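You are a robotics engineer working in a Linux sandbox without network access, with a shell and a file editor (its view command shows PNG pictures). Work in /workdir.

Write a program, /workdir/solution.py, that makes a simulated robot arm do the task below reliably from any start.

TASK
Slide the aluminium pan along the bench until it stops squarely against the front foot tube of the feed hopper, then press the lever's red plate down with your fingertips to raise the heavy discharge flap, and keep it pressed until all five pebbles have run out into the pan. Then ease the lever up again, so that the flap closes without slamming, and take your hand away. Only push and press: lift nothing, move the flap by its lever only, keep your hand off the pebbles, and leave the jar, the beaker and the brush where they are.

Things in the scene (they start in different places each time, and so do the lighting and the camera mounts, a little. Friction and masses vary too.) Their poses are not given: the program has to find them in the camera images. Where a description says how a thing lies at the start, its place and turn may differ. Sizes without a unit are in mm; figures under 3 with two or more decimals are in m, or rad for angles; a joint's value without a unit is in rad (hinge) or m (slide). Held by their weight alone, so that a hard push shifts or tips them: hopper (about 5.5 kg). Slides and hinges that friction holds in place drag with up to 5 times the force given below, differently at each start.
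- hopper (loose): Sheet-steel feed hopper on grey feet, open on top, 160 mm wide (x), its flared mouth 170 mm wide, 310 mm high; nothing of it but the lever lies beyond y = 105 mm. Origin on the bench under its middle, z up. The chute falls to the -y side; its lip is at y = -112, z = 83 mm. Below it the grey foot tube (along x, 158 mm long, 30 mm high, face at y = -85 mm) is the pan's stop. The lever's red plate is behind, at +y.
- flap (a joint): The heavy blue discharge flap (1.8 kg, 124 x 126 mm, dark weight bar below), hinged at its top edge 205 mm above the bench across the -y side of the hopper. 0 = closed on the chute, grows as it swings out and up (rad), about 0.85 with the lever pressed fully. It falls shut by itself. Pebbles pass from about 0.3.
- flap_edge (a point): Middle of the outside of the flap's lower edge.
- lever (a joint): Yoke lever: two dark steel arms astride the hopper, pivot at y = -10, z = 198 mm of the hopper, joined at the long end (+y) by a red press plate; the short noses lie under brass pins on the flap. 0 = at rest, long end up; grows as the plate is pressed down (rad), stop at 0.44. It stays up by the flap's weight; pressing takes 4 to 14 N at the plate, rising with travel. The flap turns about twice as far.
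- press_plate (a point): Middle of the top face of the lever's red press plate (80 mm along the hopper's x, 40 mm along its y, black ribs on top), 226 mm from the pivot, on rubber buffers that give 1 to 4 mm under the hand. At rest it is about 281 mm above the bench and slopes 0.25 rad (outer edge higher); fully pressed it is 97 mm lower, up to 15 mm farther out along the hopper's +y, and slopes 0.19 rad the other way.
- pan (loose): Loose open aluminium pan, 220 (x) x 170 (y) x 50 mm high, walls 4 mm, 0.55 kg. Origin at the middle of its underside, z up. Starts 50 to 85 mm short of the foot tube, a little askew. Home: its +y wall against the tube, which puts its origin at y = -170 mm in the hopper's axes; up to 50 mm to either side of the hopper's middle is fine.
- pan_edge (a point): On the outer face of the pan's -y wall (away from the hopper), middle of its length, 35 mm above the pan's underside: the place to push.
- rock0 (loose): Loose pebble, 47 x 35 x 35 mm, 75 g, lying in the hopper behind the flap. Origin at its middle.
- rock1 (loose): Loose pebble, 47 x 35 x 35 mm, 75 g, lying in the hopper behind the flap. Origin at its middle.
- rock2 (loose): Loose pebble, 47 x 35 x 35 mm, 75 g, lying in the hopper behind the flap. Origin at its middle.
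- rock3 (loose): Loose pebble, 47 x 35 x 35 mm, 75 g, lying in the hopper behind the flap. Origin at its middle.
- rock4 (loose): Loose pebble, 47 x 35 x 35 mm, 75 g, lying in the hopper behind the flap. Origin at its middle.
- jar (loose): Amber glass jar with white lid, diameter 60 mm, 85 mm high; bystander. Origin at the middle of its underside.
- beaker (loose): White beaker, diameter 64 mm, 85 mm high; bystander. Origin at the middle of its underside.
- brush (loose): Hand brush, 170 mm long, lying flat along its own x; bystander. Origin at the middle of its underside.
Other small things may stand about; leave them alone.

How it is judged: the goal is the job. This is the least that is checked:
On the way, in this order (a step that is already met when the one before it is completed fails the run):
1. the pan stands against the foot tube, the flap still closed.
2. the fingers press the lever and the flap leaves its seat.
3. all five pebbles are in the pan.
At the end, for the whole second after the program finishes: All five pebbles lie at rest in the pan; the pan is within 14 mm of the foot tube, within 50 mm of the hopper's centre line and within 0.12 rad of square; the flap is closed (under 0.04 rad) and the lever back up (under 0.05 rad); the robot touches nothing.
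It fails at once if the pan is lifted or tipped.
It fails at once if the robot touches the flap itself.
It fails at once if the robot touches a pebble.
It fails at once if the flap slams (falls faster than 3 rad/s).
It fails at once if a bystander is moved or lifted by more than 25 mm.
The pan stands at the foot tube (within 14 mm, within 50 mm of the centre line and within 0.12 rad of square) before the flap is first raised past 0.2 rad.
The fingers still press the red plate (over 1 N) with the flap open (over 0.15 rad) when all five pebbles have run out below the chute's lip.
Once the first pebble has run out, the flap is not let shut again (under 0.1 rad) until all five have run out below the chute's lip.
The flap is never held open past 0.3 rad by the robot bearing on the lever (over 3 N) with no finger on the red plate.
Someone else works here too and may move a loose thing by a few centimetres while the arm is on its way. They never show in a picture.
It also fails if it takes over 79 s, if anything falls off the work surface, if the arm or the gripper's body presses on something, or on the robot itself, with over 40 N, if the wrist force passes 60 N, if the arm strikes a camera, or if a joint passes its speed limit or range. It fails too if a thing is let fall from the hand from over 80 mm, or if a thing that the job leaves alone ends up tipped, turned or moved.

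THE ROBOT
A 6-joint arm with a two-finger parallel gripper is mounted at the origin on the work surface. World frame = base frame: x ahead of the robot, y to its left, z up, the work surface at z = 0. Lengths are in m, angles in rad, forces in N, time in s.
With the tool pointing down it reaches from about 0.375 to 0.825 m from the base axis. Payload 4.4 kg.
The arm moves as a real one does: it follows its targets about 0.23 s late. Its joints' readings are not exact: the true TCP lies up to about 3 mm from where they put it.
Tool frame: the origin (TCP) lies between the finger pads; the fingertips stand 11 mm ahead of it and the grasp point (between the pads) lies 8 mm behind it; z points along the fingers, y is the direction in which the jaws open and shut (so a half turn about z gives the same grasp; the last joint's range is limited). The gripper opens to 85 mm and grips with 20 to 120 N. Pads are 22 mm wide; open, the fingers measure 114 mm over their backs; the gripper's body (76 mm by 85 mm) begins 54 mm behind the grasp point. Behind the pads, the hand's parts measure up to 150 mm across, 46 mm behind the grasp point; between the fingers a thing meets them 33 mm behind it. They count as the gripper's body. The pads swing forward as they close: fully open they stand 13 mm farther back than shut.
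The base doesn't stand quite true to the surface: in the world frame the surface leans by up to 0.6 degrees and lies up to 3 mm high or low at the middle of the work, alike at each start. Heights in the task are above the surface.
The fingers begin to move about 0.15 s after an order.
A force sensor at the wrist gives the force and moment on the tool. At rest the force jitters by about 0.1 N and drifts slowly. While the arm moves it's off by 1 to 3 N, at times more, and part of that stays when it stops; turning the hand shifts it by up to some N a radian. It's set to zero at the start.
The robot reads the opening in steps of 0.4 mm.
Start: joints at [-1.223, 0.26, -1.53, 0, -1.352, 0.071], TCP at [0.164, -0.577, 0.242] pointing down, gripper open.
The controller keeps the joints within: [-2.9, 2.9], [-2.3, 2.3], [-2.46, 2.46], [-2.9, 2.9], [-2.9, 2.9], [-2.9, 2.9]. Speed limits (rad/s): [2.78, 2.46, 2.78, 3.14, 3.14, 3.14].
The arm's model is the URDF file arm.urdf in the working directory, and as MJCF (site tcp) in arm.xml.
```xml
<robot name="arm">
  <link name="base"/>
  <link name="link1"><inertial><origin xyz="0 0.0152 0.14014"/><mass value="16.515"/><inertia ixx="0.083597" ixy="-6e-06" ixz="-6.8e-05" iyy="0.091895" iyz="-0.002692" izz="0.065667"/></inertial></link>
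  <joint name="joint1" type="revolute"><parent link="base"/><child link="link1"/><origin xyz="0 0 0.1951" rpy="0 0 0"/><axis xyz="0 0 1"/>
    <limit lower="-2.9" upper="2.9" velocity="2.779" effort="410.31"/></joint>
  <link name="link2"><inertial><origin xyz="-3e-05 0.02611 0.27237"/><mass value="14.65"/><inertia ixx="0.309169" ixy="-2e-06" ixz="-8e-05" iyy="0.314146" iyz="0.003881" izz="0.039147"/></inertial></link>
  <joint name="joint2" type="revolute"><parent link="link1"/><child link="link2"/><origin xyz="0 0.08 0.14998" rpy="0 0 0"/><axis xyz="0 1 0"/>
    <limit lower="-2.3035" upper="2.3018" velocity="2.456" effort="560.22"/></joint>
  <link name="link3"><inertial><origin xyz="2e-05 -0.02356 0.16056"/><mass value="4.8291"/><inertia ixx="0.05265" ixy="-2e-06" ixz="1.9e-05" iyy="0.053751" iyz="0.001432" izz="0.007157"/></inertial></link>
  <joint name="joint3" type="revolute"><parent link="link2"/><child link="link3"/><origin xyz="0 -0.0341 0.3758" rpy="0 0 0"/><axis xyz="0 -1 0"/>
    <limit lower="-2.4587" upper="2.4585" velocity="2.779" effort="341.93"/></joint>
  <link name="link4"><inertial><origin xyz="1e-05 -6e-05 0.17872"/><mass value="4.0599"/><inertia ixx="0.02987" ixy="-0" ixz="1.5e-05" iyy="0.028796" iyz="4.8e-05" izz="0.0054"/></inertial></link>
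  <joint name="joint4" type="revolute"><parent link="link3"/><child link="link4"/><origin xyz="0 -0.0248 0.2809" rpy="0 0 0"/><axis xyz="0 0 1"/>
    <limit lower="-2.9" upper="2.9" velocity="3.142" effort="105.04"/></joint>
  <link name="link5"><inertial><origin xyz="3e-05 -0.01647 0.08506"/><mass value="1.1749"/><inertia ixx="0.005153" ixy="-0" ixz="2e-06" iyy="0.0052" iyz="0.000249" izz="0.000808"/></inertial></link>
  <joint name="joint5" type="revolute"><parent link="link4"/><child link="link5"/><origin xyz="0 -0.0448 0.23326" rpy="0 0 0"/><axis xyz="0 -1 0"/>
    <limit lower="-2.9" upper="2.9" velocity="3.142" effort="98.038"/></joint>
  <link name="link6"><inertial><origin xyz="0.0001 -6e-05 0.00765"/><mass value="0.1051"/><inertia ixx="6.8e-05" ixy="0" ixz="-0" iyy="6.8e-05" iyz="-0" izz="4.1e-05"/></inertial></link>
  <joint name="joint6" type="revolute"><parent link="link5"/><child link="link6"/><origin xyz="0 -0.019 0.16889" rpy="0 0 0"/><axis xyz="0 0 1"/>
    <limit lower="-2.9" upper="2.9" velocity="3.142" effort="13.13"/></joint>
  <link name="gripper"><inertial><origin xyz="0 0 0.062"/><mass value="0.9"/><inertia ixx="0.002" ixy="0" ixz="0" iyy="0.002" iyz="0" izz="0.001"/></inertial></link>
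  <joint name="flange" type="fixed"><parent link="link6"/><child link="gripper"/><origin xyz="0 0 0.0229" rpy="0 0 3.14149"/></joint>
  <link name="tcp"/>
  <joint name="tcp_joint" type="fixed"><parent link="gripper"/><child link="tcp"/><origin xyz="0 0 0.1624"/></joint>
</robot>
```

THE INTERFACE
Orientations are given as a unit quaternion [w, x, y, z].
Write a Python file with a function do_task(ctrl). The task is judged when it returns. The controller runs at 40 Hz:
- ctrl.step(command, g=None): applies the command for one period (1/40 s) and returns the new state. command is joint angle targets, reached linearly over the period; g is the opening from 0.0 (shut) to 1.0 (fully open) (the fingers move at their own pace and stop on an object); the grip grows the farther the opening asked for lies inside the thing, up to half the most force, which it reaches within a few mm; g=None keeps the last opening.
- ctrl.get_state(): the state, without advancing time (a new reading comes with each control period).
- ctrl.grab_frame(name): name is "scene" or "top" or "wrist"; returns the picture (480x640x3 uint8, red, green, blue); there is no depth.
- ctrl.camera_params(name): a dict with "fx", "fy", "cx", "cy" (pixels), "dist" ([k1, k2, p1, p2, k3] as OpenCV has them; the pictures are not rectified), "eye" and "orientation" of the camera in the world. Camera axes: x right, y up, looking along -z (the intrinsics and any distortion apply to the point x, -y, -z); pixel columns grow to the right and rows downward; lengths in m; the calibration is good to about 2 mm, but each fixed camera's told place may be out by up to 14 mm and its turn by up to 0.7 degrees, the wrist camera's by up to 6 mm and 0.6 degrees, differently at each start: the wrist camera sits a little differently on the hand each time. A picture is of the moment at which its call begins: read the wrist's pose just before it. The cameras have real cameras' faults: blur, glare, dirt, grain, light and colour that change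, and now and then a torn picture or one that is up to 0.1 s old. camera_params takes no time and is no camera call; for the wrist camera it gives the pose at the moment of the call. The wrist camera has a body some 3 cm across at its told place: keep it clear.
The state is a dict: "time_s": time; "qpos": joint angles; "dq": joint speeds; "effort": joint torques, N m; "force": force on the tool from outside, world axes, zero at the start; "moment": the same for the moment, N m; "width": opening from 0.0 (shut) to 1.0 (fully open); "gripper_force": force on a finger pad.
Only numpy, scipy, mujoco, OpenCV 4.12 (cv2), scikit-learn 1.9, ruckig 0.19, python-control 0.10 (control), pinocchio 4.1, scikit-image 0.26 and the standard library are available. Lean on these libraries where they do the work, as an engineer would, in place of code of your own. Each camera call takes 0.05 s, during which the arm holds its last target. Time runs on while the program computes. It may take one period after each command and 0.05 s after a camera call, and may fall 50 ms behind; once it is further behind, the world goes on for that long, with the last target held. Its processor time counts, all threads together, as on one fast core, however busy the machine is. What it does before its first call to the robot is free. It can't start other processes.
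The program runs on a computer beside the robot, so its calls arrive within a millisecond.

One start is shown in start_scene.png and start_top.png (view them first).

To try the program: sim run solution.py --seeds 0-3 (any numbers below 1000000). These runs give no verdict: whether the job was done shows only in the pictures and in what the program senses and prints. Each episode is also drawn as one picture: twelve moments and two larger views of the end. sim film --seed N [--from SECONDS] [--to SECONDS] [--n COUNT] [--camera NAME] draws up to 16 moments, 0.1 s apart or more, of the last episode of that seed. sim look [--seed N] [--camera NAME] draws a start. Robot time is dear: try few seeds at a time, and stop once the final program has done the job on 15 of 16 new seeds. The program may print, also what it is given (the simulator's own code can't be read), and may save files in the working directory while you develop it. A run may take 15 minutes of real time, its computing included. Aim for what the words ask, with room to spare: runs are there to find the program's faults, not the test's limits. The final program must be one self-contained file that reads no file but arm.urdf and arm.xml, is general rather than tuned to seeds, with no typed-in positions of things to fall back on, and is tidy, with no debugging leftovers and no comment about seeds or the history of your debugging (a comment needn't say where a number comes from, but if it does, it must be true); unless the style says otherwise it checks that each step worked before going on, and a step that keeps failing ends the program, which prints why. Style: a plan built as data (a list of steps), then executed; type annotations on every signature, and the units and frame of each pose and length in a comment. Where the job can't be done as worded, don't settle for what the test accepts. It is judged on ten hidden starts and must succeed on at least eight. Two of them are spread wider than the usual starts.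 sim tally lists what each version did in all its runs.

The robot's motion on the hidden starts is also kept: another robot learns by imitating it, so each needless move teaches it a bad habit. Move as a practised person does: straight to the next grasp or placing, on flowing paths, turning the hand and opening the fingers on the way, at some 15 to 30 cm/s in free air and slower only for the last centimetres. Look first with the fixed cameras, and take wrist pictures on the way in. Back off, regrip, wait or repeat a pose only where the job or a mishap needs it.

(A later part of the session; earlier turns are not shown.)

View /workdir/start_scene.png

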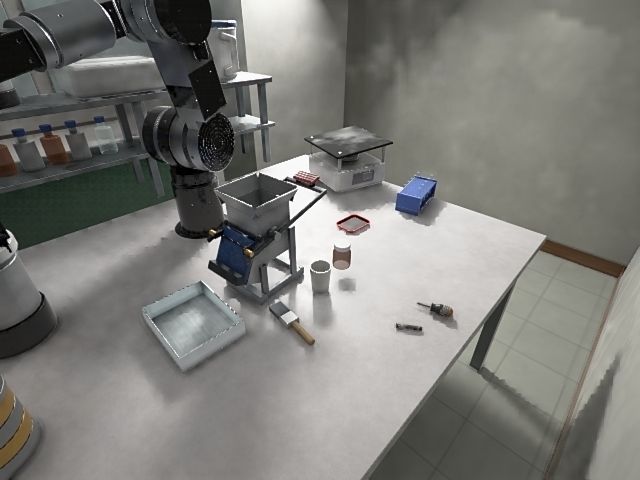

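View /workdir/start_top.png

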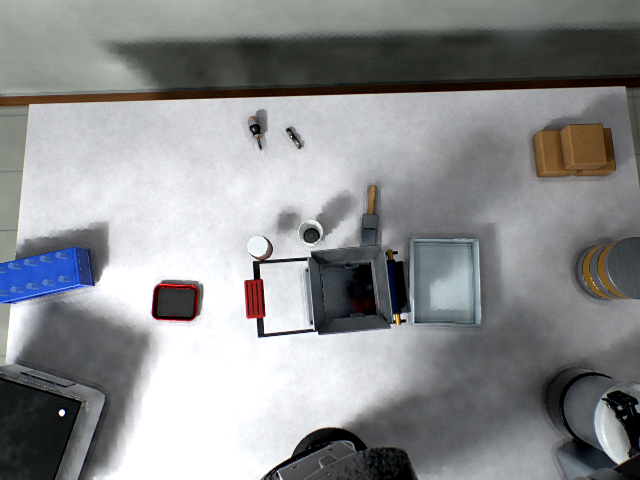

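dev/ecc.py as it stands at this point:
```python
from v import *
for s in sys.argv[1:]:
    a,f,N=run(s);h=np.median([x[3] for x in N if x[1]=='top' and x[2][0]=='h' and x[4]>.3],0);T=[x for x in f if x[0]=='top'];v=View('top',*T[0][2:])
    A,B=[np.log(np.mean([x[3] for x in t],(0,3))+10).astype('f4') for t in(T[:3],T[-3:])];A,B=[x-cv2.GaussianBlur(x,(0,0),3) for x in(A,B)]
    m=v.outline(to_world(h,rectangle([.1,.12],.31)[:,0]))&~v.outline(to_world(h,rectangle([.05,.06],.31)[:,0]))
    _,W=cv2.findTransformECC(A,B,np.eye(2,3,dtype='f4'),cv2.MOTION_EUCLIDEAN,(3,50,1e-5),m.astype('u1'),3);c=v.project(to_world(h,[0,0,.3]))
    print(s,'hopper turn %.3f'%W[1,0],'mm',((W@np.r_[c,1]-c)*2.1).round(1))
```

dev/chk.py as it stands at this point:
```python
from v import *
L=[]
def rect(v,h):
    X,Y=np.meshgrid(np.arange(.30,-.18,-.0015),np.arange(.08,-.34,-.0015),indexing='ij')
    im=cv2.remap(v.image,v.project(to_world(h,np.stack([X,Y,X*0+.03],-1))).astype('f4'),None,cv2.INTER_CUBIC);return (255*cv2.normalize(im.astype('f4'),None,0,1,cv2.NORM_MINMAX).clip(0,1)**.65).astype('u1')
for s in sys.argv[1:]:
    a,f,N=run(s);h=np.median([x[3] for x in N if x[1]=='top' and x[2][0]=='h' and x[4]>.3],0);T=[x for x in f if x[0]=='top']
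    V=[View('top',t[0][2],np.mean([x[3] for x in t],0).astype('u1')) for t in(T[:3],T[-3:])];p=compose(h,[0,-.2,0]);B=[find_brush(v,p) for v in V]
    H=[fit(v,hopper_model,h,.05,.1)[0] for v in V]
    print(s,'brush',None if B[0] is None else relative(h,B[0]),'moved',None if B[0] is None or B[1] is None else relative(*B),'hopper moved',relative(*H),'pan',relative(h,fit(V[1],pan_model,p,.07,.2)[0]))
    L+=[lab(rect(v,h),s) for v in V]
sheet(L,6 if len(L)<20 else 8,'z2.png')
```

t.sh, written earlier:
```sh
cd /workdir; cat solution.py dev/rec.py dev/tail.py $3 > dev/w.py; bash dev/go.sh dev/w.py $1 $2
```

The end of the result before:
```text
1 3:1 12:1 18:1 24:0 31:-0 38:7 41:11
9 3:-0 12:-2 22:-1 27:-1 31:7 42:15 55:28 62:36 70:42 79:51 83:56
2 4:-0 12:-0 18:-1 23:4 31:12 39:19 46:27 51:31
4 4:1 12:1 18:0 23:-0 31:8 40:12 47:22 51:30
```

```bash
cd /workdir/dev; bash t.sh 100-107 | grep -v -e drawn -e release -e press -e await -e 'reach side  ' -e 'reach pan  ' | cut -c1-150; S=$(seq 100 107); python3 ecc.py $S; python3 chk.py $S
```

View /workdir/dev/z2.png

```text
seed 100: ran (20.56 s, 0.23 s of it while the program computed)
  peaks (forces smoothed over 0.04 s; joint_speed as a share of its limit): {'wrist_N': 16.31, 'joint_speed': 0.24}
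  printed:
    survey        t=0.2 hop [ 0.573  0.012 -0.296] pan [ 0.026 -0.071  0.102] tcp [-0.219 -0.683  0.242] err [0. 0.] 0 F [0. 0. 0.]
    push aside    t=6.1 hop [ 0.579  0.035 -0.296] pan [-0.038 -0.07   0.106] tcp [ 0.037 -0.24   0.032] err [0.004 0.024] 7 F [4.6 1.6 2.4]
    push pan      t=10.2 hop [ 0.577  0.036 -0.296] pan [-0.029 -0.     0.   ] tcp [-0.029 -0.282  0.027] err [0.004 0.024] 7 F [ 7.9 17.8  2.2]
    reach plate   t=13.7 hop [ 0.58   0.032 -0.3  ] pan [-0.032 -0.001  0.004] tcp [-0.002  0.195  0.31 ] err [0.004 0.024] 9 F [ 3.2 10.6  3.1]
    confirm closed t=19.1 hop [ 0.578  0.032 -0.3  ] pan [-0.031 -0.005 -0.005] tcp [0.006 0.194 0.36 ] err [0.004 0.024] 9 F [0.9 0.6 0.8]
    Done.
    change [8.17, 2.49, 8.43, 0.3, 8.28, 0.0]
seed 101: ran (27.34 s, 0.34 s of it while the program computed)
  peaks (forces smoothed over 0.04 s; joint_speed as a share of its limit): {'wrist_N': 12.4, 'joint_speed': 0.22}
  printed:
    survey        t=0.2 hop [ 0.45  -0.068  0.057] pan [-0.008 -0.042  0.   ] tcp [-0.314 -0.491  0.242] err [0. 0.] 0 F [0. 0. 0.]
    push aside    t=4.7 hop [ 0.446 -0.08   0.057] pan [-0.021 -0.041  0.   ] tcp [ 0.055 -0.215  0.032] err [-0.004 -0.011] 4 F [2.2 0.8 1.9]
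    push pan      t=9.7 hop [ 0.446 -0.08   0.057] pan [-0.021  0.     0.   ] tcp [-0.021 -0.263  0.027] err [-0.004 -0.011] 4 F [ 3.3 15.   2.1]
    reach plate   t=13.3 hop [ 0.452 -0.063  0.057] pan [-0.028  0.005  0.051] tcp [-0.     0.196  0.31 ] err [-0.004 -0.011] 6 F [ 2.8 10.3  3.9]
    confirm closed t=19.2 hop [ 0.452 -0.063  0.057] pan [-0.026 -0.032 -0.017] tcp [0.001 0.194 0.36 ] err [-0.004 -0.011] 6 F [0.6 0.6 0.3]
    return to pan t=23.1 hop [ 0.452 -0.064  0.057] pan [-0.029  0.008  0.02 ] tcp [-0.03  -0.301  0.027] err [ 0.002 -0.011] 10 F [2.5 2.6 2.5]
    reseat pan    t=24.8 hop [ 0.452 -0.064  0.057] pan [-0.03 -0.    0.  ] tcp [-0.03  -0.279  0.027] err [ 0.002 -0.011] 10 F [ 1.5 10.9  4.4]
    leave pan     t=25.8 hop [ 0.452 -0.064  0.057] pan [-0.03 -0.    0.  ] tcp [-0.03  -0.294  0.127] err [ 0.002 -0.011] 10 F [1.3 8.7 4.2]
    Done.
    change [7.56, 4.79, 7.24, 2.91, 7.16, 0.95, 7.11, 0.03, 7.15, 0.0]
seed 102: ran (19.82 s, 0.22 s of it while the program computed)
  peaks (forces smoothed over 0.04 s; joint_speed as a share of its limit): {'wrist_N': 12.13, 'joint_speed': 0.21}
  printed:
    survey        t=0.2 hop [ 0.595  0.029 -0.138] pan [ 0.016 -0.067  0.033] tcp [-0.344 -0.66   0.242] err [0. 0.] 0 F [0. 0. 0.]
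    push aside    t=5.5 hop [ 0.583  0.023 -0.134] pan [-0.016 -0.068  0.025] tcp [ 0.06  -0.238  0.032] err [-0.013 -0.006] 5 F [2.5 1.2 1.2]
    push pan      t=9.7 hop [ 0.583  0.023 -0.134] pan [-0.014  0.     0.   ] tcp [-0.014 -0.279  0.027] err [-0.013 -0.006] 5 F [ 4.  15.4  1.8]
    reach plate   t=13.2 hop [ 0.586  0.024 -0.13 ] pan [-0.014  0.     0.001] tcp [-0.002  0.193  0.31 ] err [-0.013 -0.006] 5 F [ 2.2 11.1  2.8]
    confirm closed t=18.4 hop [ 0.586  0.023 -0.13 ] pan [-0.016 -0.008 -0.003] tcp [0.003 0.194 0.36 ] err [-0.013 -0.006] 5 F [1.  0.6 0.6]
    Done.
    change [9.62, 0.0, 9.65, 0.0]
seed 103: ran (27.67 s, 0.47 s of it while the program computed)
  peaks (forces smoothed over 0.04 s; joint_speed as a share of its limit): {'wrist_N': 15.3, 'joint_speed': 0.2}
  printed:
    survey        t=0.4 hop [ 0.518 -0.002  0.214] pan [ 0.028 -0.079  0.061] tcp [-0.468 -0.486  0.242] err [0. 0.] 0 F [0. 0. 0.]
    push aside    t=6.3 hop [ 0.514 -0.024  0.216] pan [-0.028 -0.079  0.059] tcp [ 0.043 -0.249  0.032] err [-0.009 -0.023] 4 F [1.8 1.  1.8]
    push pan      t=11.0 hop [ 0.509 -0.025  0.22 ] pan [-0.025  0.     0.   ] tcp [-0.025 -0.276  0.027] err [-0.009 -0.023] 4 F [ 1.9 11.3  1.5]
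    reach plate   t=14.5 hop [ 0.521 -0.019  0.224] pan [-0.036  0.001  0.   ] tcp [-0.     0.195  0.31 ] err [-0.009 -0.023] 5 F [2.3 8.3 2.5]
    confirm closed t=19.7 hop [ 0.521 -0.019  0.224] pan [-0.036 -0.008 -0.07 ] tcp [0.002 0.194 0.36 ] err [-0.009 -0.023] 5 F [0.6 0.5 0.9]
    return to pan t=23.4 hop [ 0.52  -0.019  0.22 ] pan [-0.035 -0.009 -0.07 ] tcp [-0.041 -0.301  0.027] err [ 0.    -0.013] 9 F [2.4 2.3 2. ]
    reseat pan    t=25.1 hop [ 0.52  -0.019  0.22 ] pan [-0.041  0.     0.   ] tcp [-0.041 -0.279  0.027] err [ 0.    -0.013] 9 F [ 2.7 10.9  3.5]
    leave pan     t=26.2 hop [ 0.52  -0.019  0.22 ] pan [-0.041  0.     0.   ] tcp [-0.041 -0.294  0.127] err [ 0.    -0.013] 9 F [1.4 8.4 3.8]
    Done.
    change [8.4, 0.41, 8.39, 0.0]
seed 104: ran (19.53 s, 0.26 s of it while the program computed)
  peaks (forces smoothed over 0.04 s; joint_speed as a share of its limit): {'wrist_N': 17.75, 'joint_speed': 0.25}
  printed:
    survey        t=0.2 hop [ 0.516  0.039 -0.246] pan [-0.004 -0.065 -0.009] tcp [-0.192 -0.683  0.242] err [0. 0.] 0 F [0. 0. 0.]
    push aside    t=5.1 hop [ 0.526  0.039 -0.25 ] pan [-0.02  -0.065 -0.005] tcp [ 0.057 -0.235  0.032] err [ 0.012 -0.001] 3 F [1.8 1.2 2.1]
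    push pan      t=9.1 hop [ 0.528  0.037 -0.241] pan [-0.025  0.     0.   ] tcp [-0.025 -0.28   0.027] err [ 0.012 -0.001] 3 F [ 6.8 21.8  2.1]
    reach plate   t=12.7 hop [ 0.535  0.04  -0.236] pan [-0.03   0.003  0.004] tcp [-0.001  0.195  0.31 ] err [ 0.012 -0.001] 3 F [ 3.  10.7  2.3]
    confirm closed t=18.1 hop [ 0.532  0.036 -0.236] pan [-0.031 -0.001  0.022] tcp [0.006 0.199 0.36 ] err [ 0.012 -0.001] 3 F [0.7 0.3 0.4]
    Done.
    change [8.73, 0.67, 8.72, 0.0, 8.72, 0.0]
seed 105: ran (21.32 s, 0.19 s of it while the program computed)
  peaks (forces smoothed over 0.04 s; joint_speed as a share of its limit): {'wrist_N': 12.19, 'joint_speed': 0.19}
  printed:
    survey        t=0.2 hop [0.623 0.074 0.   ] pan [-0.004 -0.078  0.004] tcp [-0.459 -0.651  0.242] err [0. 0.] 0 F [0. 0. 0.]
    push aside    t=5.6 hop [ 0.609  0.053 -0.008] pan [-0.026 -0.076  0.021] tcp [ 0.05  -0.246  0.032] err [-0.013 -0.02 ] 6 F [2.3 0.9 2.8]
    push pan      t=10.5 hop [ 0.609  0.053 -0.004] pan [-0.026  0.     0.   ] tcp [-0.026 -0.272  0.027] err [-0.013 -0.02 ] 6 F [ 1.8 13.9  2.3]
    reach plate   t=14.0 hop [ 0.608  0.06  -0.008] pan [-0.023  0.001 -0.005] tcp [0.    0.195 0.31 ] err [-0.013 -0.02 ] 6 F [ 2.4 11.4  2.2]
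    confirm closed t=19.9 hop [ 0.608  0.06  -0.008] pan [-0.023 -0.002 -0.001] tcp [0.001 0.194 0.36 ] err [-0.013 -0.02 ] 6 F [0.5 0.3 0.4]
    Done.
    change [6.75, 3.06, 6.02, 0.64, 6.14, 0.56, 5.76, 0.0, 5.87, 0.0]
seed 106: ran (20.72 s, 0.15 s of it while the program computed)
  peaks (forces smoothed over 0.04 s; joint_speed as a share of its limit): {'wrist_N': 15.07, 'joint_speed': 0.2}
  printed:
    survey        t=0.1 hop [ 0.544  0.026 -0.028] pan [ 0.025 -0.083 -0.066] tcp [-0.363 -0.613  0.242] err [0. 0.] 0 F [0. 0. 0.]
    push aside    t=5.8 hop [ 0.543  0.037 -0.028] pan [-0.023 -0.083 -0.066] tcp [ 0.049 -0.253  0.032] err [-0.005  0.011] 9 F [2.9 1.1 2.1]
    push pan      t=10.4 hop [ 0.538  0.037 -0.028] pan [-0.028  0.     0.   ] tcp [-0.028 -0.279  0.027] err [-0.005  0.011] 9 F [ 2.8 13.   2.2]
    reach plate   t=13.8 hop [ 0.544  0.037 -0.045] pan [-0.026 -0.002  0.017] tcp [0.001 0.196 0.31 ] err [-0.005  0.011] 9 F [ 1.9 11.3  2.5]
    confirm closed t=19.3 hop [ 0.543  0.036 -0.045] pan [-0.027 -0.005  0.008] tcp [0.004 0.195 0.36 ] err [-0.005  0.011] 9 F [0.8 0.6 0.8]
    Done.
    change [3.24, 0.98, 2.82, 0.03, 3.84, 0.0]
seed 107: ran (20.07 s, 0.2 s of it while the program computed)
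  peaks (forces smoothed over 0.04 s; joint_speed as a share of its limit): {'wrist_N': 12.13, 'joint_speed': 0.19}
  printed:
    survey        t=0.2 hop [ 0.503 -0.007  0.125] pan [ 0.011 -0.084  0.142] tcp [-0.408 -0.523  0.242] err [0. 0.] 0 F [0. 0. 0.]
    push aside    t=5.4 hop [0.508 0.011 0.125] pan [-0.021 -0.085  0.142] tcp [ 0.057 -0.255  0.032] err [0.004 0.017] 7 F [2.9 1.2 1.7]
    push pan      t=10.0 hop [0.508 0.01  0.125] pan [-0.009  0.     0.   ] tcp [-0.009 -0.28   0.027] err [0.004 0.017] 7 F [ 3.2 11.7  2.3]
    reach plate   t=13.4 hop [0.51  0.011 0.141] pan [-0.012 -0.009 -0.025] tcp [0.001 0.194 0.31 ] err [0.004 0.017] 9 F [2.4 7.9 2.2]
    confirm closed t=18.6 hop [0.51  0.01  0.141] pan [-0.013 -0.01  -0.033] tcp [0.002 0.194 0.36 ] err [0.004 0.017] 9 F [1.  1.4 0.6]
    Done.
    change [9.56, 0.13, 9.87, 0.0]
8 run

100 hopper turn -0.003 mm [0.1 0. ]
101 hopper turn -0.009 mm [-0.   0.1]
102 hopper turn 0.002 mm [-0.   0.2]
103 hopper turn 0.003 mm [-0.2 -0.1]
104 hopper turn -0.005 mm [-0.2 -0. ]
105 hopper turn -0.002 mm [0.1 0.4]
106 hopper turn 0.004 mm [-0.2 -0.2]
107 hopper turn -0.004 mm [ 0.6 -0.1]
100 brush [ 0.181 -0.109 -0.28 ] moved [0.    0.001 0.046] hopper moved [-0. -0.  0.] pan [-0.032 -0.175 -0.005]
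101 brush [ 0.19  -0.088 -0.233] moved [-0.     0.001  0.   ] hopper moved [-0.    -0.     0.008] pan [-0.026 -0.205 -0.009]
102 brush [ 0.195 -0.119 -0.126] moved [-0.    -0.    -0.015] hopper moved [ 0.002 -0.     0.009] pan [-0.016 -0.178 -0.005]
103 brush [ 0.185 -0.091 -0.074] moved [ 0.001 -0.     0.019] hopper moved [ 0.002 -0.     0.008] pan [-0.036 -0.171 -0.008]
104 brush [ 0.189 -0.088 -0.331] moved [-0.002 -0.001 -0.012] hopper moved [-0.001  0.001  0.004] pan [-0.026 -0.172  0.033]
105 brush [ 0.186 -0.099 -0.232] moved [-0.    0.    0.01] hopper moved [-0.002  0.    -0.004] pan [-0.023 -0.172  0.   ]
106 brush [ 0.193 -0.119 -0.25 ] moved [-0.    -0.    -0.004] hopper moved [ 0.002 -0.     0.   ] pan [-0.031 -0.175 -0.009]
107 brush [ 0.201 -0.106 -0.3  ] moved [-0.001 -0.     0.006] hopper moved [ 0.006 -0.001  0.027] pan [-0.008 -0.18  -0.015]
```

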